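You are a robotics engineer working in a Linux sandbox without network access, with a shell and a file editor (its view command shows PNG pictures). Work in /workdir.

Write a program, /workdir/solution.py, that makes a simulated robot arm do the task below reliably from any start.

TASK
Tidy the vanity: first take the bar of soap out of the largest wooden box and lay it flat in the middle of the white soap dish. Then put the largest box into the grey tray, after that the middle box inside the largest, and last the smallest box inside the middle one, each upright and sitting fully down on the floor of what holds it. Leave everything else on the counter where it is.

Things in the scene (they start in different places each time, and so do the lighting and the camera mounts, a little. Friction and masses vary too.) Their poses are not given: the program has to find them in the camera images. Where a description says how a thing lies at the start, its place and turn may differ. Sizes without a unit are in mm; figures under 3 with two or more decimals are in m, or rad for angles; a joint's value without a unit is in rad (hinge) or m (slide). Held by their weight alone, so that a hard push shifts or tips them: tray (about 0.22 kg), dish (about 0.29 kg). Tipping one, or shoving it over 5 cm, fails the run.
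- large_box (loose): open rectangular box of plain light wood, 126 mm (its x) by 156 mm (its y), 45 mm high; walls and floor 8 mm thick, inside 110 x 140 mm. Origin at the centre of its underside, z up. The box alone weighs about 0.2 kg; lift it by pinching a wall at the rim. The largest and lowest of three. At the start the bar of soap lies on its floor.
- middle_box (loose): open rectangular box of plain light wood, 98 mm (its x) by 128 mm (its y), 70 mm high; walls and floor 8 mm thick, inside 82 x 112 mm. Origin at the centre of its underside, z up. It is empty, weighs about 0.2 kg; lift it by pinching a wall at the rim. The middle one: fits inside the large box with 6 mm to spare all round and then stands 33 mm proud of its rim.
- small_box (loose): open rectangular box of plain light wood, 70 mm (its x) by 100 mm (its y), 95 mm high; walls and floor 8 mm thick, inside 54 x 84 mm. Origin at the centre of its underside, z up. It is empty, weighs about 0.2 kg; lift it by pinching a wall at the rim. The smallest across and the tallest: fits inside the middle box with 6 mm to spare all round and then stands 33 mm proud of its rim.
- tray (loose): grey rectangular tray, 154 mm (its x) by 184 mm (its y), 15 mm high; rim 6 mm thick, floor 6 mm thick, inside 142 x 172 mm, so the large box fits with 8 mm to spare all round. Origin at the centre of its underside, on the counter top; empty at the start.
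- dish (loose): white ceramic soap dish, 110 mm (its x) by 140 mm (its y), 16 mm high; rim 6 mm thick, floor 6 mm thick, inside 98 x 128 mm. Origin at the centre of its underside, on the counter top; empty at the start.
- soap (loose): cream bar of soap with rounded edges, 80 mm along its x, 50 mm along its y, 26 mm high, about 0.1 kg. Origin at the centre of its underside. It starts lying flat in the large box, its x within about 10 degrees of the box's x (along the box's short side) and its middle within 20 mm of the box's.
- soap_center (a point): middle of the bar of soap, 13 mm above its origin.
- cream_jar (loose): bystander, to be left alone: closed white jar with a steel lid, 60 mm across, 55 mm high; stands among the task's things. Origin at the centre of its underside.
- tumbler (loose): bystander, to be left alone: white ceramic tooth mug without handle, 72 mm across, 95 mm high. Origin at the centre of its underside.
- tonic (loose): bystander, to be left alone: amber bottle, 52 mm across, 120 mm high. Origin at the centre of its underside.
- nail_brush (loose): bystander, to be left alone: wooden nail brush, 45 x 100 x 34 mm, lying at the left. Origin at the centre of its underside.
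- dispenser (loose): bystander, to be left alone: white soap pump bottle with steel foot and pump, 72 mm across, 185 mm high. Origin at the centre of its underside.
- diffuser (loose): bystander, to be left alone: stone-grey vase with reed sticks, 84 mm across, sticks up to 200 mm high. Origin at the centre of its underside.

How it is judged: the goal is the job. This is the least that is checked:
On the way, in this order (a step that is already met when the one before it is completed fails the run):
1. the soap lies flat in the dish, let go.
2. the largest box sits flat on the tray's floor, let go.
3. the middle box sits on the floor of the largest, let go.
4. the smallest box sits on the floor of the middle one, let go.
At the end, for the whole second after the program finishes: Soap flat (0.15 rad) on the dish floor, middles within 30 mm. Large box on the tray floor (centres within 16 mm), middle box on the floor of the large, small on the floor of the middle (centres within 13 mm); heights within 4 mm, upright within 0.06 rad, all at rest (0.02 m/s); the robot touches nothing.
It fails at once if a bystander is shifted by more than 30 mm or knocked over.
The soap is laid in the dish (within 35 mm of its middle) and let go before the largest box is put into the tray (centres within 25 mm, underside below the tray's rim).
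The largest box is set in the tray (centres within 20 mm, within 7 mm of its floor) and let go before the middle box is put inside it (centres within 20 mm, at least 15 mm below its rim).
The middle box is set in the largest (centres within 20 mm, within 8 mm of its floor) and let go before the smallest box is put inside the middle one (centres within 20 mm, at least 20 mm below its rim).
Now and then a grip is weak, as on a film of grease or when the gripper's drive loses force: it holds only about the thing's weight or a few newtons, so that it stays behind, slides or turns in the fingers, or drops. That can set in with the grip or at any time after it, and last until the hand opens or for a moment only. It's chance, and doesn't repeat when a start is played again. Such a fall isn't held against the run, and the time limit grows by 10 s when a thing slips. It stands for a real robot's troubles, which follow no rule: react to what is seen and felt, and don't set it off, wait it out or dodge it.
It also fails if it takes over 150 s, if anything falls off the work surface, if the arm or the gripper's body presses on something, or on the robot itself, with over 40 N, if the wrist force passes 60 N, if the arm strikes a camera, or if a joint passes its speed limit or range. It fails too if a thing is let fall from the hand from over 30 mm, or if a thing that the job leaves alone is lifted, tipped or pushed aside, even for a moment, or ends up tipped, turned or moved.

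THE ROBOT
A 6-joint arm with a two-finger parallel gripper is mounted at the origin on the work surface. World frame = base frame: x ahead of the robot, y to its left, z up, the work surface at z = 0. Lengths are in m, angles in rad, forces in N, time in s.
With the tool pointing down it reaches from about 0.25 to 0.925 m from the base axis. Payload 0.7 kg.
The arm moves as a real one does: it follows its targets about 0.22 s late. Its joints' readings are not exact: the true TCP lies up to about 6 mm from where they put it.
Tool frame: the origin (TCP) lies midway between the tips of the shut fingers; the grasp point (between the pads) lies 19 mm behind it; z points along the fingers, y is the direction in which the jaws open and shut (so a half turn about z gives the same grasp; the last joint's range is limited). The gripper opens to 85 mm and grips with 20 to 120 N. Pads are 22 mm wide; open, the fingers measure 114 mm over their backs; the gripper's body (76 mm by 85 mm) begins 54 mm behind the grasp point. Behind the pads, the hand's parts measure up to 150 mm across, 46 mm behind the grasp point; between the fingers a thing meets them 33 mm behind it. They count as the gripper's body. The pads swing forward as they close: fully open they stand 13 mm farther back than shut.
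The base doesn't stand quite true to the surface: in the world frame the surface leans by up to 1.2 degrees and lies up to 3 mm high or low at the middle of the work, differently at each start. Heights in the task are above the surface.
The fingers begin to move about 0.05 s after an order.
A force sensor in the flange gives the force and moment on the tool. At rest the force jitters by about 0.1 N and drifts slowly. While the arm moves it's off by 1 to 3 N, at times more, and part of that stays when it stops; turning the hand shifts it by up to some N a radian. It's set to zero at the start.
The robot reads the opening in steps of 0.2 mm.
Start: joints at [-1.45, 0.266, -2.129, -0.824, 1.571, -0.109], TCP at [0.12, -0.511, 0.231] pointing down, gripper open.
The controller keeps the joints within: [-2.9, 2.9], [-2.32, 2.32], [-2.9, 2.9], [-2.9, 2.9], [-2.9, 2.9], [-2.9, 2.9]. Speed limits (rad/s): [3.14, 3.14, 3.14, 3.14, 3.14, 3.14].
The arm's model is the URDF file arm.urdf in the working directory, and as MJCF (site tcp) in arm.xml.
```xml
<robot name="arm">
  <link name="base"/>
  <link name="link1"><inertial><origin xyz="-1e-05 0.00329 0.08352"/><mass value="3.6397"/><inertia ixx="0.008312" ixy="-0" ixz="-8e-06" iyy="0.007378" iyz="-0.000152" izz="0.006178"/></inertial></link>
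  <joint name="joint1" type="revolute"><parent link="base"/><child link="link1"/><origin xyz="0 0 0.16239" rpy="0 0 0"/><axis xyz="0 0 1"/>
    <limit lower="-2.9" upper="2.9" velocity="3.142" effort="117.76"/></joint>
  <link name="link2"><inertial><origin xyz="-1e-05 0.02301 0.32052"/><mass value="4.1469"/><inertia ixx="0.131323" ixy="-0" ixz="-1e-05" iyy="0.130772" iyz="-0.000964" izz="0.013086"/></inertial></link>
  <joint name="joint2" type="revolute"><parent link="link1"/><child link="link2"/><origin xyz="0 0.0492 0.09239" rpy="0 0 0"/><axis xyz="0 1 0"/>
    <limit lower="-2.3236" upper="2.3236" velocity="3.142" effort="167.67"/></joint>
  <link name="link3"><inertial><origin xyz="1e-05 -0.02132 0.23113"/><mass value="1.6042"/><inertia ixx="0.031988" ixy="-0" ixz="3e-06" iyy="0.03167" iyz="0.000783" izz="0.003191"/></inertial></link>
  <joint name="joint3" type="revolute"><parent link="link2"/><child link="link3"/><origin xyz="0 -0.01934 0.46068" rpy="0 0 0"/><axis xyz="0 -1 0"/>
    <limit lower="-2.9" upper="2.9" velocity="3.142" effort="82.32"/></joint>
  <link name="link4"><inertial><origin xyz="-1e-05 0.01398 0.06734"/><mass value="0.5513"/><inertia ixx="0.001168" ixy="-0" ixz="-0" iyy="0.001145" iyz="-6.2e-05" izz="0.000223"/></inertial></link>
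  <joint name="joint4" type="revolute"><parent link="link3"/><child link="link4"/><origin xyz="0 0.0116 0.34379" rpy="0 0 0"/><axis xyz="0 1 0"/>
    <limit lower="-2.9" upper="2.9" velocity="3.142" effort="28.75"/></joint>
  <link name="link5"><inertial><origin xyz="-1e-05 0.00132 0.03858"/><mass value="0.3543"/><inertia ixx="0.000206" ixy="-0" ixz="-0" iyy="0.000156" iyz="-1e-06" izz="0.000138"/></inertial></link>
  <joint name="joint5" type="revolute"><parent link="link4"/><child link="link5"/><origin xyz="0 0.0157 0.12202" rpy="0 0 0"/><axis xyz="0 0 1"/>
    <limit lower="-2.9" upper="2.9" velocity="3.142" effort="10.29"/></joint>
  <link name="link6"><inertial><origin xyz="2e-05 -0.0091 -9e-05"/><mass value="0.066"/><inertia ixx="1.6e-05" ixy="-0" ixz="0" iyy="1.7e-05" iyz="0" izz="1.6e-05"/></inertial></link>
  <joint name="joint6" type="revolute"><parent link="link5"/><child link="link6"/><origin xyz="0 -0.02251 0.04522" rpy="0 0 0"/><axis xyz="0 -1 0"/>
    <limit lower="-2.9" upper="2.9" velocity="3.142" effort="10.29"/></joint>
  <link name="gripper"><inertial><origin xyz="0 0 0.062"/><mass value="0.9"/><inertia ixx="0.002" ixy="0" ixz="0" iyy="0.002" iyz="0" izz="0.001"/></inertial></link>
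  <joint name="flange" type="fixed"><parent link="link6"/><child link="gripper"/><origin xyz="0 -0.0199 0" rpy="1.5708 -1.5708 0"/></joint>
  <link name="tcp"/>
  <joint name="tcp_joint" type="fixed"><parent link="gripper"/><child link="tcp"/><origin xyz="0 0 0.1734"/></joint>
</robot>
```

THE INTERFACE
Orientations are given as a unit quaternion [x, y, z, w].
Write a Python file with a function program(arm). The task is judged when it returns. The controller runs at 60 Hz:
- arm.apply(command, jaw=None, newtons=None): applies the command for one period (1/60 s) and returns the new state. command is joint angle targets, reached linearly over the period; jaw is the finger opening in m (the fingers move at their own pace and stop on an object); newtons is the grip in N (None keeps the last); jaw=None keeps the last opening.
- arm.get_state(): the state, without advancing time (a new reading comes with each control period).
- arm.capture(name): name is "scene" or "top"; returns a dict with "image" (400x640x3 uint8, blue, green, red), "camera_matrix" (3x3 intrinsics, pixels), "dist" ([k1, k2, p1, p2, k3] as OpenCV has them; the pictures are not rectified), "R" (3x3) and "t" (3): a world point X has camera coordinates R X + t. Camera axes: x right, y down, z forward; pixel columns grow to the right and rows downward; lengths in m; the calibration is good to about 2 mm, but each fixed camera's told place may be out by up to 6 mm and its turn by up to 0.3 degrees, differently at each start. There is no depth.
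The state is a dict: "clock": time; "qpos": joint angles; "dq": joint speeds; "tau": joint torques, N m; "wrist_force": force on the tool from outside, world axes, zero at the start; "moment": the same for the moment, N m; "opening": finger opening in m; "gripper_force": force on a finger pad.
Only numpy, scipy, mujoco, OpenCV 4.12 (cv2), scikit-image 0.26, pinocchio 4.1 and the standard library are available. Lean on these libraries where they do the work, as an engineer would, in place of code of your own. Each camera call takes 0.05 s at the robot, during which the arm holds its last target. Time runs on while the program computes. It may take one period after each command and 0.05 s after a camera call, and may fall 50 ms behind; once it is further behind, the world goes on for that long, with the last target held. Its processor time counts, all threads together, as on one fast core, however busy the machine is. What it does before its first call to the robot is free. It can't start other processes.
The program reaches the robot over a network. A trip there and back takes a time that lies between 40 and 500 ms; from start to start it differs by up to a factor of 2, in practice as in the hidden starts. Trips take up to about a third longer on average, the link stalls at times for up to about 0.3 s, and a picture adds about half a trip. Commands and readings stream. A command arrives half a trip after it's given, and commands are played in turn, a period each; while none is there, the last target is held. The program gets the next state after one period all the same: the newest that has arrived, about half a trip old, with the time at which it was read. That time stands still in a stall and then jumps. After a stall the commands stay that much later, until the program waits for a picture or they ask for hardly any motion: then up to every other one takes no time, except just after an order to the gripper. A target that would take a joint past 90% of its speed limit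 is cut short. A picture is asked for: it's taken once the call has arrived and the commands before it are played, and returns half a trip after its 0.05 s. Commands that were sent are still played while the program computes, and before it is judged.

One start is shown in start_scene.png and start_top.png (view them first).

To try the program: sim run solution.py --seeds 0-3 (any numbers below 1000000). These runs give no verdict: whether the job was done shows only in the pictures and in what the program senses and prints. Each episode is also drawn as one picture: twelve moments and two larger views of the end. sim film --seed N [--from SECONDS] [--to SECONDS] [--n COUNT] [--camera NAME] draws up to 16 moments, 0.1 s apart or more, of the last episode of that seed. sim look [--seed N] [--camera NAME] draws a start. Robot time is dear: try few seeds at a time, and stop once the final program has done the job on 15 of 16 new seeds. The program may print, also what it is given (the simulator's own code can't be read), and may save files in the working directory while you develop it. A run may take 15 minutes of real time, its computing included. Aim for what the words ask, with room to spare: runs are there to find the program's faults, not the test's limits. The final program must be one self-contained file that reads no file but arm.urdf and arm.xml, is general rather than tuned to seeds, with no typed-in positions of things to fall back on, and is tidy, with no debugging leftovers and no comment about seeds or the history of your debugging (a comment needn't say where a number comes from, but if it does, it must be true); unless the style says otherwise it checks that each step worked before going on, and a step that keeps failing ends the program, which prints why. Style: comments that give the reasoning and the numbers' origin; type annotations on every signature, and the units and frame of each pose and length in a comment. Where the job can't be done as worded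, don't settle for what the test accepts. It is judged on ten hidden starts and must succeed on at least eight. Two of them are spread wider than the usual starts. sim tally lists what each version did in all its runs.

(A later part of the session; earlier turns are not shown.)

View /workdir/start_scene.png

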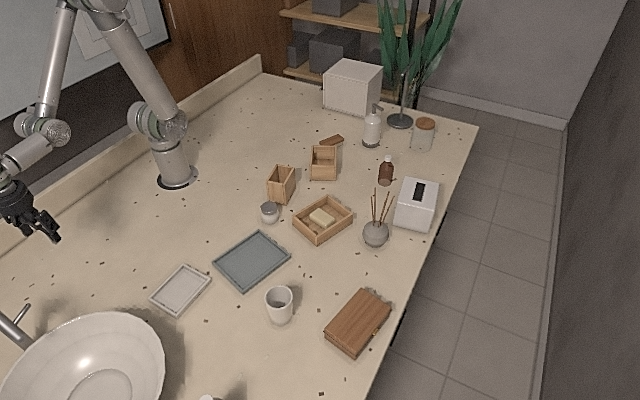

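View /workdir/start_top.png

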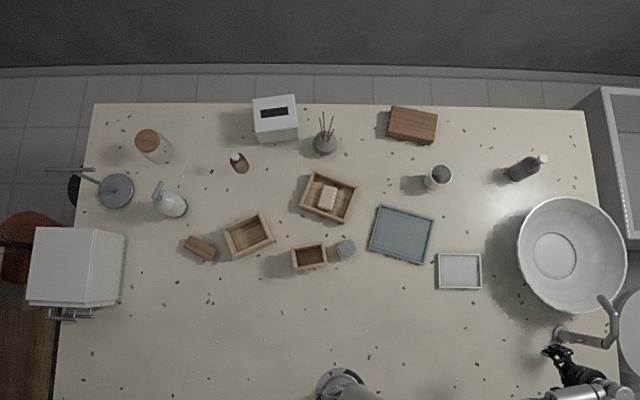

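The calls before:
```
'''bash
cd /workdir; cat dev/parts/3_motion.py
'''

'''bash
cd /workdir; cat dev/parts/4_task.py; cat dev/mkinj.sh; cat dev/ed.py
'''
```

```text


# -------------------------------------------------------------------------------- motion

PERIOD = 1 / 60     # s, the controller's
JOINT_LIMITS = np.array([2.88, 2.30, 2.88, 2.88, 2.88, 2.88])  # rad, just inside the controller's
SETTLING = 1.6      # s; enough for a round trip, a stall of the link and the arm's lag
TURN_SPEED = 1.3    # rad/s of the hand, under half the joints' limit


class Robot:
    """The arm and its hand, commanded in the world frame."""

    def __init__(self, arm: Any) -> None:
        self.arm = arm
        self.kinematics = Kinematics()
        self.state: dict[str, Any] = arm.get_state()
        self.joints = np.array(self.state["qpos"], float)  # rad, the last command
        self.forces: deque[Array] = deque([np.zeros(3)], maxlen=5)  # N, world; latest readings
        self.base: Pose = np.eye(4)  # from the arm frame to the world, but for `offset`
        self.sightings: list[tuple[Array, Array]] = []  # TCP as read, and its error (m, world)
        self.grip: tuple[float, float] | None = None  # opening (m), pad force (N) while holding

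    def offset(self, position: Array) -> Array:
        """Seen less read TCP position (m, world) at a position (m, world), interpolated
        between the sightings by a Gaussian process: about 6 mm common to all places,
        3 mm more that change over 0.4 m, and 0.7 mm of scatter in a sighting."""
        if not self.sightings:
            return np.zeros(3)
        places, errors = np.array(self.sightings).transpose(1, 0, 2)

        def covariance(a: Array) -> Array:
            return 6 ** 2 + 3 ** 2 * np.exp(-((a[..., None, :] - places) ** 2).sum(-1) / 0.4 ** 2 / 2)

        return covariance(position) @ np.linalg.solve(
            covariance(places) + 0.7 ** 2 * np.eye(len(places)), errors)

    def tool_at(self, joints: Array) -> Pose:
        """The TCP's pose (world) at the joints (rad)."""
        pose = self.base @ self.kinematics.forward(joints)
        return shifted(pose, self.offset(pose[:3, 3]))

    @property
    def tool(self) -> Pose:
        """The TCP's commanded pose (world)."""
        return self.tool_at(self.joints)

    @property
    def sensed(self) -> Pose:
        """The TCP's pose (world) by the latest reading."""
        return self.tool_at(self.state["qpos"])

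    @property
    def opening(self) -> float:
        """The fingers' opening (m) by the latest reading."""
        return min(self.state["opening"], 0.085)

    @property
    def force(self) -> Array:
        """The wrist force (N, world); the median of five readings takes out its spikes."""
        return np.median(self.forces, axis=0)

    def note_sighting(self, seen: Pose) -> None:
        """Learn from the TCP having been seen at a pose (world) while at rest."""
        read = (self.base @ self.kinematics.forward(self.state["qpos"]))[:3, 3]
        self.sightings.append((read, seen[:3, 3] - read))

    def step(self, jaw: float | None = None, newtons: float | None = None) -> None:
        """Send the current command for one period, and check that the grip still holds."""
        self.state = self.arm.apply(self.joints, jaw=jaw, newtons=newtons)
        self.forces.append(np.array(self.state["wrist_force"]))
        # A sound grip keeps its opening to 0.2 mm and its force to a tenth.
        if self.grip and (abs(self.opening - self.grip[0]) > 0.0015
                          or self.state["gripper_force"] < 0.7 * self.grip[1]):
            self.grip = None
            raise Setback(f"the grip gave way ({self.opening * 1000:.1f} mm, "
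                          f"{self.state['gripper_force']:.0f} N)")

    def wait_until(self, done: Callable[[], bool], timeout: float) -> bool:
        """Hold still until `done` or for `timeout` (s); says whether it was done."""
        for _ in range(round(timeout / PERIOD)):
            self.step()
            if done():
                return True
        return False

    def arrived(self, within: float) -> bool:
        """Whether the TCP reads `within` (m) of its command and has all but stopped."""
        goal, read = (self.kinematics.forward(q)[:3, 3] for q in (self.joints, self.state["qpos"]))
        return bool(np.abs(self.state["dq"]).max() < 0.05 and np.linalg.norm(read - goal) < within)

    def settle(self, within: float) -> None:
        """Wait until the TCP reads `within` (m) of its command."""
        self.wait_until(lambda: self.arrived(within), SETTLING)

    def can_reach(self, tool: Pose) -> bool:
        """Whether the TCP can take a pose (world) with 0.04 rad to spare at every joint."""
        bearing = np.arctan2(tool[1, 3], tool[0, 3])
        # From a mid-reach posture with the hand down; the last joint takes up the yaw.
        joints = np.array([bearing, 0.6, -2.0, -1.03, np.pi / 2, bearing - yaw_of(tool)])
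        goal = between(self.base, tool)
        joints = self.kinematics.inverse(goal, joints, steps=12)
        return bool(np.abs(self.kinematics.forward(joints) - goal).max() < 1e-3
                    and (np.abs(joints) < JOINT_LIMITS - 0.04).all())

    def follow(self, places: Array, shares: Array, goal: Pose, speed: float,
               stop: Callable[[], bool] | None = None) -> bool:
        """Move the TCP through `places` (m, world) at `speed` (m/s), turning it to the goal's
        attitude (world); `shares` says how much of the turn is done at each place.
        Returns True if `stop` cut the move short, and raises Bump on a large force."""
        start = self.tool
        swing, lean = turn_between(start, goal)
        knots = np.c_[places, shares]
        # A place given twice is a pause, which keeps the corner there sharp.
        spans = np.maximum(np.linalg.norm(np.diff(places, axis=0), axis=1) / speed,
                           np.diff(shares) * np.hypot(swing, np.linalg.norm(lean)) / TURN_SPEED)
        times = np.r_[0, np.cumsum(np.where(spans < 1e-9, 0.15, spans))]
        ticks = np.arange(-0.2, times[-1] + 0.2 + PERIOD, PERIOD)
        track = np.array([np.interp(ticks, times, column) for column in knots.T]).T
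        for _ in range(2):  # Averaging twice over 0.2 s keeps the acceleration continuous.
            track = ndimage.uniform_filter1d(track, 12, axis=0, mode="nearest")
        to_arm, resting = np.linalg.inv(self.base), np.linalg.norm(self.force)
        for *place, share in track:
            pose = make_pose(turn=share * lean) @ make_pose(turn=(0, 0, share * swing)) @ start
            pose[:3, 3] = place - self.offset(np.array(place))
            joints = self.kinematics.inverse(to_arm @ pose, self.joints)
            if (np.abs(joints) > JOINT_LIMITS).any():
                raise Setback("the way leads past a joint's range")
            self.joints = joints
            self.step()
            if stop and stop():
                self.back_off()
                return True
            # The sensor's own reading shifts by up to some 5 N a radian as the hand turns.
            if np.linalg.norm(self.force) > resting + 20 + 5 * abs(swing):
                self.back_off()
                raise Bump("the hand met something on its way")
        return False

    def move(self, goal: Pose, speed: float, stop: Callable[[], bool] | None = None) -> bool:
        """Move the TCP straight to a pose (world) at `speed` (m/s); see `follow`."""
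        return self.follow(np.array([self.tool[:3, 3], goal[:3, 3]]), np.array([0, 1]), goal,
                           speed, stop)

    def back_off(self) -> None:
        """Return to where the arm was at the latest reading: the commands are ahead of it."""
        for joints in np.linspace(self.joints, self.state["qpos"], 13)[1:]:
            self.joints = joints
            self.step()

    def lower(self, goal: Pose, speed: float, hanging: float, rest: bool = True,
              stop: Callable[[], bool] = lambda: False) -> bool:
        """Move down to a pose (world) at `speed` (m/s), and with `rest` wait to be there.
        Returns True, and stops short, if the hand is pushed up or on `stop`. `hanging` is the
        vertical force (N) in free air: 4 N more is above the sensor's wander, and twice a
        box's weight."""
        def pushed() -> bool:
            return bool(self.force[2] - hanging > 4.0) or stop()

        if pushed() or self.move(goal, speed, pushed):
            return True
        if rest and self.wait_until(lambda: pushed() or self.arrived(0.0015), SETTLING) and pushed():
            self.back_off()
            return True
        return False

    def close(self, newtons: float) -> None:
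        """Shut the fingers and wait until they have stopped."""
        before, openings = self.opening, deque(maxlen=10)

        def stopped() -> bool:
            if not openings or openings[-1][0] != self.state["clock"]:  # The link may stall.
                openings.append((self.state["clock"], self.opening))
            return (len(openings) == 10 and self.opening < before - 0.002
                    and np.ptp([opening for _, opening in openings]) < 0.0003)

        self.step(jaw=0.0, newtons=newtons)
        self.wait_until(stopped, 2.5)

    def open(self, opening: float) -> None:
        """Let go, and wait until the fingers stand at the opening (m)."""
        self.grip = None
        self.step(jaw=opening)
        self.wait_until(lambda: abs(self.opening - opening) < 0.003, 2.0)


def turn_between(start: Pose, goal: Pose) -> tuple[float, Array]:
    """The hand's turn between two poses (world) as a swing about z (rad) and what is left
    (rotation vector, rad). The swing never passes yaw = pi, where the last joint's stop is."""
    swing = yaw_of(goal) - yaw_of(start)
    return swing, turn_of(goal @ np.linalg.inv(make_pose(turn=(0, 0, swing)) @ start))


# ------------------------------------------------------------------------------ planning

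CELL = 0.005                        # m, the terrain grid's spacing
GRID_ORIGIN = np.array([-0.1, -0.85])  # m, world x and y of its first cell
GRID_SIZE = (240, 340)              # cells along x and y
# Routes are planned between every second cell (m, world x and y),
STATIONS = np.moveaxis(np.indices(GRID_SIZE)[:, ::2, ::2], 0, 2) * CELL + GRID_ORIGIN
# and keep to the mapped part of the counter. Low down and nearer than about 0.34 m to the
# base axis, the elbow is at its stop.
WORKABLE = ((np.abs(np.linalg.norm(STATIONS, axis=2) - 0.58) < 0.23)
            & (STATIONS > AREA[0]).all(2) & (STATIONS < AREA[1] - 0.1).all(2))
# m kept above everything passed over: more than a box can slide down in the pinch (24 mm)
HEADROOM = 0.028


def hand_underside(opening: float) -> Array:
    """Points (m, tool frame) that bound the hand from below at an opening (m): pads, the
    links behind them, the knuckles and the body, from the described sizes."""
    half = opening / 2
    return np.concatenate([lattice((-x, -y, -back), (x, y, -back)) for x, y, back in (
        (0.011, half + 0.0145, 0.0), (0.02, half + 0.033, 0.04), (0.02, 0.075, 0.06),
        (0.043, 0.043, 0.073))])


class Terrain:
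    """How high things stand on the counter (m), on a grid over world x and y."""

    def __init__(self, obstacles: Sequence[tuple[Array, float]], layout: Layout,
                 without: Sequence[Shape] = ()) -> None:
        things = {}
        for shape, pose in layout.items():
            box = transform(pose, corners(*shape.bounds))
            things[shape] = box[:, :2], box[:, 2].max()
        self.bystanders = self.draw(obstacles)
        # A tall bystander's footprint is a generous guess, but it can't overlap a known thing.
        self.bystanders[(self.widened(self.draw(things.values()), 0.01) > 0)
                        & (self.bystanders > 0.1)] = 0
        self.heights = np.maximum(self.bystanders, self.draw(
            footprint for shape, footprint in things.items() if shape not in without))

    @staticmethod
    def draw(footprints: Iterable[tuple[Array, float]]) -> Array:
        """A map of footprints, each given by its corners (m, world x and y) and height (m)."""
        heights = np.zeros(GRID_SIZE, np.float32)
        for outline, height in sorted(footprints, key=lambda footprint: footprint[1]):
            cells = np.round((outline - GRID_ORIGIN) / CELL).astype(np.int32)[:, ::-1]
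            cv2.fillConvexPoly(heights, cv2.convexHull(cells), float(height))
        return heights

    @staticmethod
    def widened(heights: Array, margin: float) -> Array:
        """A map with everything on it grown by `margin` (m) all round."""
        size = 2 * round(margin / CELL) + 1
        return cv2.dilate(heights, cv2.getStructuringElement(cv2.MORPH_ELLIPSE, (size, size)))

    @staticmethod
    def gap(heights: Array, points: Array) -> float:
        """The least height (m) of any of the points (m, world) above a map."""
        cells = np.round((points[:, :2] - GRID_ORIGIN) / CELL).astype(int)
        return float((points[:, 2] - heights[tuple(cells.clip(0, np.array(GRID_SIZE) - 1).T)]).min())

    @staticmethod
    def lowest(heights: Array, reaches: Array) -> Array:
        """At each of the STATIONS, the lowest TCP height (m) at which all the points
        `reaches` (m from the TCP, world axes) are above a map."""
        pad = 50  # cells; more than any load reaches out
        padded, lowest = np.pad(heights, pad), np.zeros_like(heights[::2, ::2])
        cells = np.round(reaches[:, :2] / CELL).astype(int) + pad
        for (i, j), z in zip(cells.tolist(), reaches[:, 2].tolist()):
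            np.maximum(lowest, padded[i:i + GRID_SIZE[0]:2, j:j + GRID_SIZE[1]:2] - z, out=lowest)
        return lowest

    def free_spot(self, tool: Pose, load: Array) -> Array:
        """The TCP place (m, world x and y) nearest to a pose (world) at which `load` (points,
        m, tool frame) can be lowered onto bare counter, with 20 mm to spare all round."""
        lowest = self.lowest(self.widened(self.heights, 0.02), load @ tool[:3, :3].T)
        free = STATIONS[(lowest < lowest.min() + 0.002) & WORKABLE]
        return free[np.linalg.norm(free - tool[:2, 3], axis=1).argmin()]

    def route(self, start: Pose, goal: Pose, load: Array, stay_low: bool) -> tuple[Array, Array]:
        """A way for the TCP between two poses (world) that keeps `load` (points, m, tool
        frame) clear: its places (m, world) and the share of the turn done at each. It rises
        straight from the start and comes straight down on the goal.

        With `stay_low` it goes round things rather than over them and keeps near the
        counter, so that a load that slips falls a short way, onto nothing, and stays upright."""
        swing, _ = turn_between(start, goal)

        def reaches(share: float) -> Array:
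            return load @ (make_pose(turn=(0, 0, (share - 1) * swing)) @ goal)[:3, :3].T

        def share_at(places: Array) -> Array:
            """The hand turns in the middle of the way, clear of the neighbours at its ends."""
            gone, left = (np.linalg.norm(places - pose[:2, 3], axis=-1) for pose in (start, goal))
            return (gone / (gone + left + 1e-9) * 1.5 - 0.25).clip(0, 1)

        def lowest(heights: Array) -> Array:
            stages = [self.lowest(heights, reaches(share)) for share in np.linspace(0, 1, 5)]
            return np.choose(np.round(4 * share_at(STATIONS)).astype(int), stages)

        tight, close, wide = (self.widened(self.heights, margin) for margin in (0.005, 0.015, 0.03))
        # Going 50 mm higher than need be costs as much as three times the way.
        excess = (lowest(close) + lowest(wide)) / 2
        excess -= excess.min() if stay_low else max(start[2, 3], goal[2, 3]) - HEADROOM
        cost = 1 + 40 * excess.clip(0) + 100 * ~WORKABLE
        if stay_low:  # A bystander mustn't be hit by anything that falls.
            over = lowest(self.widened(self.bystanders, 0.02))
            cost += 4 * (over > over.min() + 0.01)
        ends = [np.round((pose[:2, 3] - GRID_ORIGIN) / (2 * CELL)).astype(int)
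                for pose in (start, goal)]
        way = np.array([STATIONS[cell] for cell in route_through_array(cost, *ends)[0]])
        way = np.r_[[start[:2, 3]], way[1:-1], [goal[:2, 3]]]
        # Mirroring the ends before smoothing leaves them where they are.
        way = np.pad(way, ((12, 12), (0, 0)), "reflect", reflect_type="odd")
        way = ndimage.gaussian_filter1d(way, 3, axis=0)[12:-12]
        along = np.r_[0, np.cumsum(np.linalg.norm(np.diff(way, axis=0), axis=1) + 1e-6)]
        shares = np.r_[np.maximum.accumulate(share_at(way))[:-1], 1]
        # Near its ends the arm is slow and true to the path, so less room beside it will do.
        needed = np.array([
            HEADROOM - self.gap(close if 0.03 < gone < along[-1] - 0.03 else tight,
                                reaches(share) + [*place, 0])
            for place, share, gone in zip(way, shares, along)])
        if not stay_low:
            needed = np.maximum(needed, np.interp(along, along[[0, -1]], (start[2, 3], goal[2, 3])))
        needed[[0, -1]] = np.maximum(needed[[0, -1]], (start[2, 3], goal[2, 3]))
        # Be at height 20 mm early, as the arm lags and cuts corners, and climb at most 0.7:1.
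        heights = (needed - 0.7 * (np.abs(along[:, None] - along) - 0.02).clip(0)).max(1)
        places = np.c_[way, heights]
        return (np.r_[[start[:3, 3], places[0]], places, [places[-1], goal[:3, 3]]],
                np.r_[0, 0, shares, 1, 1])
```

```text


# ---------------------------------------------------------------------------------- task

PINCH_DEPTH = 0.024    # m below the rim; a nested box stands 33 mm proud, which leaves 9 mm
PINCH_OPENING = 0.034  # m; 13 mm either side of a wall, and still fits the small box's 54 mm
FINGER = 0.0145        # m, a finger's thickness: (114 - 85) / 2 mm
# N. A box's weight pries at the pads with up to about 8 N. Gripped no harder than this, a
# thing that is pressed onto something slides in the fingers before the wrist's 60 N limit.
GRIP = 32.0
TRAVEL_SPEED, CARRY_SPEED, NEAR_SPEED = 0.35, 0.22, 0.08  # m/s
# m/s. The force is read up to 0.8 s late, and rises by some 8 N for each mm pressed on.
TOUCH_SPEED = 0.003
TRIES = 4  # for each step
BOXES = (LARGE, MIDDLE, SMALL)
POINTING_DOWN = make_pose(turn=(np.pi, 0, 0))


@dataclass
class Grasp:
    """How to take a thing, and how it is to lie in its holder."""

    thing: Shape
    tool: Pose      # the TCP, in the thing's frame
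    opening: float  # m, of the fingers on the way in and out
    seat: Pose      # the thing, in the holder's frame

    @property
    def width(self) -> float:
        """Thickness (m) of what is between the fingers."""
        return self.thing.wall or self.thing.size[1]


def soap_grasps(layout: Layout) -> list[tuple[Pose, float]]:
    """TCP poses (soap's frame) and openings (m) for taking the soap across its width."""
    soap, width = layout[SOAP], SOAP.size[1]
    play = np.array([0.011, 0.011])  # m from the soap to the finger on its -y and +y side
    tips = 0.008  # m above the soap's underside, when shut on it
    for i, side in enumerate((-1, 1)):
        # Step outwards from the soap's side, in a strip as wide as a pad and 2 mm more.
        gaps = np.arange(0.002, 0.045, 0.0005)
        strip = np.array([[x, side * (width / 2 + gap), 0] for gap in gaps for x in (-0.012, 0.012)])
        ground = surface_under(layout, transform(soap, strip), SOAP).reshape(-1, 2).max(1) - soap[2, 3]
        # A finger goes down the middle of the gap to a high wall, and stops above a low rim.
        if (ground > 0.017).any():
            play[i] = np.clip((gaps[(ground > 0.017).argmax()] - FINGER) / 2, 0.003, play[i])
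        tips = max(tips, min(ground[gaps < play[i] + FINGER].max(), 0.017) + 0.002)
    place = (0, (play[1] - play[0]) / 2, tips - tip_setback(width))
    return [(make_pose(place) @ POINTING_DOWN, width + play.sum())]


def wall_grasps(box: Shape) -> list[tuple[Pose, float]]:
    """TCP poses (box's frame) and openings (m) for pinching each wall at its middle,
    where the box's weight doesn't twist it about the pads."""
    grasps = []
    for axis, side in product((0, 1), (-1, 1)):
        place = np.array([0, 0, box.height - PINCH_DEPTH])
        place[axis] = side * (box.size[axis] - box.wall) / 2
        grasps.append((make_pose(place, (0, 0, (1 - axis) * np.pi / 2)) @ POINTING_DOWN,
                       PINCH_OPENING))
    return grasps


class Job:
    """What is known of the scene, and the steps that tidy it."""

    def __init__(self, arm: Any) -> None:
        self.robot = Robot(arm)
        JOB.append(self)
        self.cameras: dict[str, Camera] = {}
        self.layout: Layout = {}  # where each thing was last seen or let go
        self.obstacles: list[tuple[Array, float]] = []
        self.poised: Grasp | None = None  # the grasp over which the open hand waits

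    # Seeing

    def look(self) -> list[View]:
        """The top and the scene view, taken with the arm at rest."""
        robot, views = self.robot, []
        robot.settle(0.002)
        for name in ("top", "scene"):
            shot = robot.arm.capture(name)
            if name not in self.cameras:
                told = np.eye(4)
                told[:3, :3], told[:3, 3] = shot["R"], np.ravel(shot["t"])
                self.cameras[name] = Camera(np.array(shot["camera_matrix"]), np.linalg.inv(told))
            views.append(View(shot, self.cameras[name]))
        robot.step()
        self.mask_robot(views)
        return views

    def mask_robot(self, views: Sequence[View]) -> None:
        """Mark in the views what the arm and the hand cover."""
        robot = self.robot
        tool, joints = robot.sensed, robot.state["qpos"]
        base = tool @ np.linalg.inv(robot.kinematics.forward(joints))
        links = [(transform(base, start), transform(base, end), radius)
                 for start, end, radius in robot.kinematics.links(joints)]
        for view in views:
            view.cover(links, [transform(tool, part) for part in hand_parts(robot.opening)])

    def sight_hand(self, views: Sequence[View]) -> None:
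        """Find the hand in the views and learn the arm's error there. At first that is the
        cameras' and the arm's together; later only its change from place to place."""
        robot = self.robot
        hand = locate_hand(views, robot.sensed, robot.opening, 0.004 if robot.sightings else 0.016)
        LOG('hand', robot.sensed[:3, 3], (hand.pose - robot.sensed)[:3, 3] * 1e3, DBG.pop())
        if hand.support > 0.25:  # A hand in plain view scores 0.4 to 0.8.
            robot.note_sighting(hand.pose)
            self.mask_robot(views)

    def survey(self) -> None:
        """Find everything, and make the counter's surface the world's z = 0."""
        views = self.look()
        counter, layout = calibrate(views, spot_containers(views))
        self.robot.base = np.linalg.inv(counter)
        for camera in self.cameras.values():
            camera.pose = between(counter, camera.pose)
        self.layout = {shape: between(counter, pose) for shape, pose in layout.items()}
        # The soap is searched for twice as far from the box's middle as it is said to lie.
        guesses = turned(raised(self.layout[LARGE], LARGE.wall), range(-24, 25, 4))
        guess = search(views, SOAP, guesses, shift_grid(0.04, 0, 0.002), self.layout)[0]
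        self.layout[SOAP] = fit_pose(views, SOAP, guess.pose, self.layout, ON_SURFACE).pose
        for shape, pose in self.layout.items():
            if fit_pose(views, shape, pose, self.layout, ON_SURFACE).support < 0.45:
                raise GiveUp(f"the {shape.name} is not to be seen clearly")
        self.obstacles = find_obstacles(views, self.layout)

    def remeasure(self, views: Sequence[View], shape: Shape, doubt: float) -> bool:
        """Look for a thing within `doubt` (m) and 8 degrees of its last pose, lying as it did.
        If it is there, update its pose and return True."""
        last = self.layout[shape]
        guess = search(views, shape, turned(last, range(-8, 9, 2)), shift_grid(doubt, 0, 0.001),
                       self.layout)[0]
        flat = fit_pose(views, shape, guess.pose, self.layout, ON_SURFACE)
        # Set free, the fit of a box that sits flat rises by under 1 mm and tilts by up to about
        # 0.03 rad. One caught on the tray's rim, the lowest, is 4.5 mm high and 0.06 rad askew.
        free = between(flat.pose, fit_pose(views, shape, flat.pose, self.layout, FREE).pose)
        LOG('remeasure', shape.name, guess.support, flat.support, (flat.pose - last)[:3, 3] * 1e3, np.degrees(turn_of(between(last, flat.pose))[2]), 'free', free[:3, 3] * 1e3, tilt_of(free))
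        if guess.support < 0.55 or (shape in BOXES and (free[2, 3] > 0.003 or tilt_of(free) > 0.05)):
            return False
        self.layout[shape] = flat.pose
        return True

    def relocate(self, thing: Shape) -> list[View]:
        """Find a thing again, and whatever it may have knocked; returns the views."""
        views = self.look_from_aside(self.layout[thing])
        self.find(views, thing)
        for shape in (SMALL, MIDDLE, LARGE, SOAP, TRAY, DISH):  # What hides others comes first.
            pose = self.layout[shape]
            if shape is thing or np.linalg.norm(pose[:2, 3] - self.layout[thing][:2, 3]) > 0.22:
                continue
            # Tray and dish can't tip, but may be mostly hidden; then they stay as believed.
            if not self.remeasure(views, shape, 0.03) and shape in BOXES:
                self.find(views, shape)
        self.rest(views, thing)
        return views

    def find(self, views: Sequence[View], shape: Shape) -> None:
        """Search widely for a thing that isn't where it was."""
        fit = find_fallen(views, shape, self.layout[shape], self.layout)
        LOG('fallen', shape.name, fit.support, fit.pose[:3, 3] * 1e3, tilt_of(fit.pose), (fit.pose - self.layout[shape])[:3, 3] * 1e3)
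        if fit.support < 0.4 or tilt_of(fit.pose) > 0.9:
            raise GiveUp(f"the {shape.name} is lost from sight or has fallen over")
        self.layout[shape] = fit.pose

    def rest(self, views: Sequence[View], thing: Shape) -> None:
        """Make a found thing's pose one in which it can rest: flat on the counter or a floor
        if it nearly is, and otherwise at least not sunk into the counter."""
        pose = self.layout[thing]
        ground = surface_under(self.layout, transform(pose, thing.sole), thing)
        floor = float(np.median(ground))
        # The soap is too small and round for its tilt to be measured well, so it counts as flat
        # where the ground is. Where it isn't, it is taken level: the pads straighten it.
        if thing is SOAP:
            flat, pose = np.ptp(ground) < 0.002, levelled(pose, (ground.min() + ground.max()) / 2)
        else:
            flat = abs(pose[2, 3] - floor) < 0.004 and tilt_of(pose) < 0.045
        if flat:
            self.layout[thing] = levelled(pose, floor)
            self.remeasure(views, thing, 0.006)
        else:
            sunk = -transform(pose, corners(*thing.bounds))[:, 2].min()
            self.layout[thing] = raised(pose, max(sunk, 0))

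    def is_seated(self, thing: Shape, holder: Shape) -> bool:
        """Whether a thing, as last measured, lies flat on its holder's floor: a box anywhere
        that it fits, give or take 2 mm, and the soap within 12 mm of the middle."""
        pose = between(self.layout[holder], self.layout[thing])
        if abs(pose[2, 3] - holder.wall) > 0.002 or tilt_of(pose) > 0.03:
            return False
        if thing is SOAP:
            return bool(np.linalg.norm(pose[:2, 3]) < 0.012)
        reach = np.abs(transform(pose, corners(*thing.bounds))[:, :2])
        return bool((reach < holder.hollow[1, :2] + 0.002).all())

    def measure_held(self, views: Sequence[View], thing: Shape, held: Pose) -> Pose:
        """The held thing's pose in the tool frame, given the one expected (`held`).
        It can have slid down the pads or turned between them without the opening changing."""
        tool = self.robot.sensed
        expected = tool @ held
        pivot = tool @ make_pose((0, 0, -0.012))  # the middle of where the pads press
        guesses = [pivot @ make_pose(turn=(0, np.radians(angle), 0)) @ between(pivot, expected)
                   for angle in range(-30, 31, 3)]
        slides = np.mgrid[-0.006:0.0061:0.002, -0.002:0.0021:0.002, -0.004:0.0241:0.002]
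        guesses = search(views, thing, guesses, slides.reshape(3, -1).T @ tool[:3, :3].T, self.layout)
        best = refined(views, thing, guesses[:2], self.layout)[0]
        firm = fit_pose(views, thing, expected, self.layout, IN_HAND).pose
        firm = search(views, thing, [firm], np.zeros((1, 3)), self.layout)[0]
        LOG('held', firm.support, (firm.pose - expected)[:3, 3] * 1e3, np.degrees(turn_of(between(expected, firm.pose))), 'best', best.support, (best.pose - expected)[:3, 3] * 1e3, np.degrees(turn_of(between(expected, best.pose))),
            [len(expected_outline(v, thing, expected, self.layout).points) for v in views])
        if thing is SOAP:  # The fingers hide most of it, and the dish has room to spare.
            return held
        if firm.support > max(best.support - 0.1, 0.45):
            return between(tool, firm.pose)
        if best.support < 0.55 or tilt_of(best.pose) > 0.2 or best.pose[2, 3] < expected[2, 3] - 0.014:
            raise Setback("it has shifted too far in the fingers")
        return between(tool, best.pose)

    # Moving

    def terrain(self, *without: Shape) -> Terrain:
        return Terrain(self.obstacles, self.layout, without)

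    def travel(self, goal: Pose, opening: float) -> None:
        """Take the empty hand to a pose (world), setting the fingers' opening (m) on the way."""
        robot = self.robot
        self.poised = None
        route = self.terrain().route(robot.tool, goal, hand_underside(max(opening, robot.opening)),
                                     stay_low=False)
        robot.step(jaw=opening)
        robot.follow(*route, goal, TRAVEL_SPEED)

    def look_from_aside(self, subject: Pose) -> list[View]:
        """Views with the arm drawn in and swung 0.75 rad away from a pose (world), which
        takes it out of both cameras' lines of sight. The hand keeps its yaw if it can."""
        bearing = np.arctan2(subject[1, 3], subject[0, 3])
        bearing += -0.75 if bearing > -0.1 else 0.75
        yaw = np.clip(yaw_of(self.robot.tool), -1.6, 1.6)
        self.travel(make_pose((0.38 * np.cos(bearing), 0.38 * np.sin(bearing), 0.2), (0, 0, yaw))
                    @ POINTING_DOWN, PINCH_OPENING)
        return self.look()

    def choose_grasp(self, thing: Shape, holder: Shape) -> Grasp:
        """The grasp that leaves the hand most room at both ends and the thing in view."""
        # The soap's own grasp sees to the walls round it.
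        walls = [TRAY, DISH, *containers_round(self.layout, self.layout[SOAP])] if thing is SOAP else []
        heights = self.terrain(thing, *walls).heights
        crowding = [(Terrain.widened(heights, margin), weight)
                    for margin, weight in ((0.0, 20), (0.01, 4), (0.02, 0.5))]
        # The soap goes lengthwise in the dish, as the boxes do in each other.
        seats = turned(make_pose((0, 0, holder.wall)), (90, 270) if thing is SOAP else (0, 180))
        options = []
        for (grip, opening), seat in product(
                soap_grasps(self.layout) if thing is SOAP else wall_grasps(thing), seats):
            for tool in turned(grip, (0, 180)):
                seated = self.layout[holder] @ seat
                ends = self.layout[thing] @ tool, seated @ tool
                if not all(map(self.robot.can_reach, ends)):
                    continue
                hand = hand_underside(opening)
                cost = sum(weight * (Terrain.gap(grown, transform(end, hand)) < 0.003)
                           for end in ends for grown, weight in crowding)
                # With the hand on the robot's side of a box, it hides least from the cameras.
                cost += 15 * (np.linalg.norm(ends[1][:2, 3]) - np.linalg.norm(seated[:2, 3]))
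                cost += 15 * np.linalg.norm(tool[:2, 3])  # the weight's leverage on the pads
                cost += 0.5 * abs(turn_between(*ends)[0])
                cost += 0.1 * abs(turn_between(self.robot.tool, ends[0])[0])
                options.append((cost, Grasp(thing, tool, opening, seat)))
        if not options:
            raise GiveUp(f"the {thing.name} or the {holder.name} is out of reach")
        cost, grasp = min(options, key=lambda option: option[0])
        LOG('grasp', thing.name, cost, grasp.tool[:3, 3] * 1e3, grasp.opening)
        return grasp

    def poise(self, thing: Shape, holder: Shape) -> list[View]:
        """Bring the open hand over the thing and calibrate it there; returns the views."""
        grasp = self.choose_grasp(thing, holder)
        for distance in (0.065, 0.11, 0.16):  # m; higher up, the hand has another background
            self.travel(self.layout[thing] @ grasp.tool @ make_pose((0, 0, -distance)), grasp.opening)
            views = self.look()
            self.sight_hand(views)
            if self.robot.sightings:
                self.poised = grasp
                return views
        raise GiveUp("the hand is not to be seen clearly")

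    def take(self, grasp: Grasp) -> None:
        """From the poise, go down on the thing and shut the fingers on it."""
        robot, thing = self.robot, grasp.thing
        target, hanging = self.layout[thing] @ grasp.tool, robot.force[2]
        # The soap leaves the fingers little room, so pause once they are 5 mm past the
        # large box's rim, which is 29 mm above where they stop.
        depths = (0.024 - tip_setback(grasp.opening) + tip_setback(grasp.width), 0) if thing is SOAP else (0,)
        robot.move(target @ make_pose((0, 0, -0.045)), NEAR_SPEED)
        for depth in depths:
            if robot.lower(target @ make_pose((0, 0, -depth)), NEAR_SPEED, hanging):
                raise Bump("the fingers came down on something")
        for _ in range(2):
            robot.close(GRIP)
            LOG('closed', robot.opening, robot.state['gripper_force'])
            if abs(robot.opening - grasp.width) > 0.004:
                raise Setback(f"the fingers shut to {robot.opening * 1000:.1f} mm")
            if robot.state["gripper_force"] > 0.7 * GRIP:
                robot.grip = robot.opening, GRIP
                return
            print(f"{thing.name}: the grip is too weak to lift with; gripping again")
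            robot.open(grasp.opening)
        raise Setback("the grip stays weak")

    def lift(self, thing: Shape, held: Pose, load: Array) -> None:
        """Raise the held thing clear of what is round it, level it, and see that it came."""
        robot = self.robot
        heights = Terrain.widened(self.terrain(thing).heights, 0.005)
        poses = [robot.tool]
        if tilt_of(robot.tool @ held) > 0.03:
            poses.append(levelled(robot.tool @ held, self.layout[thing][2, 3]) @ np.linalg.inv(held))
        rise = HEADROOM - min(Terrain.gap(heights, transform(pose, load)) for pose in poses)
        for pose in poses:
            robot.move(raised(pose, rise), NEAR_SPEED)
        robot.settle(0.003)

    def insert(self, thing: Shape, holder: Shape, seat: Pose, held: Pose) -> None:
        """From above the holder, lower the thing onto its floor. `seat` is the thing's pose
        there (world), and `held` its expected pose in the tool frame."""
        robot = self.robot
        depth = holder.height - holder.wall
        for _ in range(2):
            views = self.look()
            self.sight_hand(views)
            target = seat @ np.linalg.inv(self.measure_held(views, thing, held))
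            hanging = robot.force[2]
            robot.move(raised(target, depth + 0.012), NEAR_SPEED)
            # The force arrives too late to stop a fast move, so pause 5 mm past the rim,
            # where a miss would press with a harmless force.
            if not robot.lower(raised(target, depth - 0.005), NEAR_SPEED / 2, hanging):
                break
            LOG('rim!')
            robot.move(raised(target, depth + HEADROOM), NEAR_SPEED)
        else:
            raise Bump(f"it keeps catching on the {holder.name}'s rim")
        if depth > 0.012:  # The heights are good to about 3 mm.
            robot.lower(raised(target, 0.003), NEAR_SPEED, hanging, rest=False)
        touched = robot.lower(raised(target, -0.006), TOUCH_SPEED, hanging)
        LOG('touch', touched, (robot.tool - target)[2, 3] * 1e3)

    def put_down(self, grasp: Grasp, held: Pose, load: Array, spots: Sequence[Pose]) -> None:
        """After a setback, set down what is still in the hand: at the nearest of the known
        `spots` (the thing's poses, world) or on bare counter. `held` and `load` as in `transfer`."""
        robot, thing = self.robot, grasp.thing

        def gone() -> bool:
            return robot.opening < grasp.width - 0.004 or robot.state["gripper_force"] < 0.5

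        robot.grip = None
        if robot.wait_until(gone, 0.3):
            return
        terrain, here = self.terrain(thing), robot.tool @ held
        bare = shifted(levelled(here, 0), (*terrain.free_spot(robot.tool, load) - robot.tool[:2, 3], 0))
        spot = min([*spots, bare], key=lambda pose: np.linalg.norm(pose[:2, 3] - here[:2, 3]))
        target = spot @ np.linalg.inv(held)
        LOG('put down', spot[:3, 3], here[:3, 3], robot.opening, robot.state['gripper_force'])
        if np.linalg.norm(spot[:2, 3] - here[:2, 3]) > 0.005:
            above = raised(target, HEADROOM)
            robot.follow(*terrain.route(robot.tool, above, load, stay_low=True), above,
                         CARRY_SPEED, gone)
        else:
            target = raised(robot.tool, target[2, 3] - robot.tool[2, 3])
        robot.settle(0.003)
        hanging = robot.force[2]
        # It may hang lower than it was taken, by up to the pinch's depth.
        for height, speed in ((PINCH_DEPTH, NEAR_SPEED / 2), (-0.002, 2 * TOUCH_SPEED)):
            if (robot.tool[2, 3] > target[2, 3] + height
                    and robot.lower(raised(target, height), speed, hanging, stop=gone)):
                break
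        self.layout[thing] = robot.sensed @ held

    def transfer(self, thing: Shape, holder: Shape) -> None:
        """Take a thing to its holder. Whatever happens, the hand ends empty and clear."""
        robot = self.robot
        if not self.poised or self.poised.thing is not thing:
            self.poise(thing, holder)
        grasp, self.poised = self.poised, None
        origin, seat = self.layout[thing], self.layout[holder] @ grasp.seat
        held = np.linalg.inv(grasp.tool)  # the thing in the tool frame
        if thing is SOAP:
            held[1, 3] = 0  # Shutting the fingers draws it to their middle.
        # Points (m, tool frame) that bound hand and thing from below.
        load = np.r_[hand_underside(grasp.width),
                     transform(held, lattice(thing.bounds[0], thing.bounds[1] * [1, 1, 0]))]
        try:
            self.take(grasp)
            try:
                self.lift(thing, held, load)
                above = raised(seat, holder.height - holder.wall + HEADROOM) @ np.linalg.inv(held)
                route = self.terrain(thing).route(robot.tool, above, load, stay_low=True)
                LOG('lifted', route[0][[0, -1], 2], route[0][:, 2].max())
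                robot.follow(*route, above, CARRY_SPEED)
                self.insert(thing, holder, seat, held)
                self.layout[thing] = seat
            except Setback as e:
                LOG('SETBACK', e)
                self.layout[thing] = robot.sensed @ held
                self.put_down(grasp, held, load, [seat] + [origin] * (tilt_of(origin) < 0.03))
                raise
        finally:
            if robot.opening > 0.002:  # Opening empty fingers could shove what lies under them.
                robot.open(grasp.opening)
            robot.move(robot.tool @ make_pose((0, 0, -0.05)), 1.5 * NEAR_SPEED)

    def do_step(self, thing: Shape, holder: Shape,
                following: tuple[Shape, Shape] | None) -> list[View]:
        """Put a thing into its holder, until the pictures show it there; returns them."""
        for _ in range(TRIES):
            try:
                self.transfer(thing, holder)
                # The pictures that calibrate the hand for the following step also check this one.
                views = (self.poise(*following) if following
                         else self.look_from_aside(self.layout[holder]))
                if self.remeasure(views, thing, 0.012) and self.is_seated(thing, holder):
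                    return views
                trouble = f"it is not seen to sit in the {holder.name}"
            except Setback as setback:
                trouble = str(setback)
            print(f"{thing.name}: {trouble}; looking again")
            views = self.relocate(thing)
            if self.is_seated(thing, holder):
                return views
        raise GiveUp(f"the {thing.name} is not in the {holder.name} after {TRIES} tries: {trouble}")

    def run(self) -> None:
        """The whole task, in its order."""
        self.survey()
        for (thing, holder), following in zip(STEPS, (*STEPS[1:], None)):
            views = self.do_step(thing, holder, following)
            off = np.linalg.norm(between(self.layout[holder], self.layout[thing])[:2, 3])
            print(f"The {thing.name} is in the {holder.name}, {off * 1000:.1f} mm off its middle.")
        # Boxes were carried over the dish, and one that fell may have knocked the soap.
        if not self.remeasure(views, SOAP, 0.012):
            self.relocate(SOAP)
        if not self.is_seated(SOAP, DISH):
            self.do_step(SOAP, DISH, None)


def program(arm: Any) -> None:
    """Do the task, or stop and print why it can't be done."""
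    try:
        Job(arm).run()
        print("The vanity is tidy.")
    except (GiveUp, Setback) as reason:
        print(f"Stopped: {reason}.")


JOB = []
def LOG(*a):
    np.set_printoptions(precision=2, suppress=True, linewidth=200)
    print(f"{JOB[-1].robot.state['clock']:.1f}", *[f'{x:.3g}' if isinstance(x, (float, np.floating)) else x for x in a])
(cat /workdir/dev/logged.py; echo "PLAN=$2"; cat /workdir/dev/inject.txt) > /workdir/dev/inj_$1.py
def sub(p,*pairs):
    s=open(p).read()
    for a,b in pairs:
        assert a in s,a
        s=s.replace(a,b)
    open(p,'w').write(s)
def between(p,a,b,new):
    s=open(p).read();i=s.index(a);j=s.index(b,i);open(p,'w').write(s[:i]+new+s[j:])
def cut(p,a,b):
    s=open(p).read();i=s.index(a);j=s.index(b,i);open(p,'w').write(s[:i]+s[j:]);return s[i:j]
G,V,M,T=['/workdir/dev/parts/'+n for n in('1_geom.py','2_vision.py','3_motion.py','4_task.py')]
```

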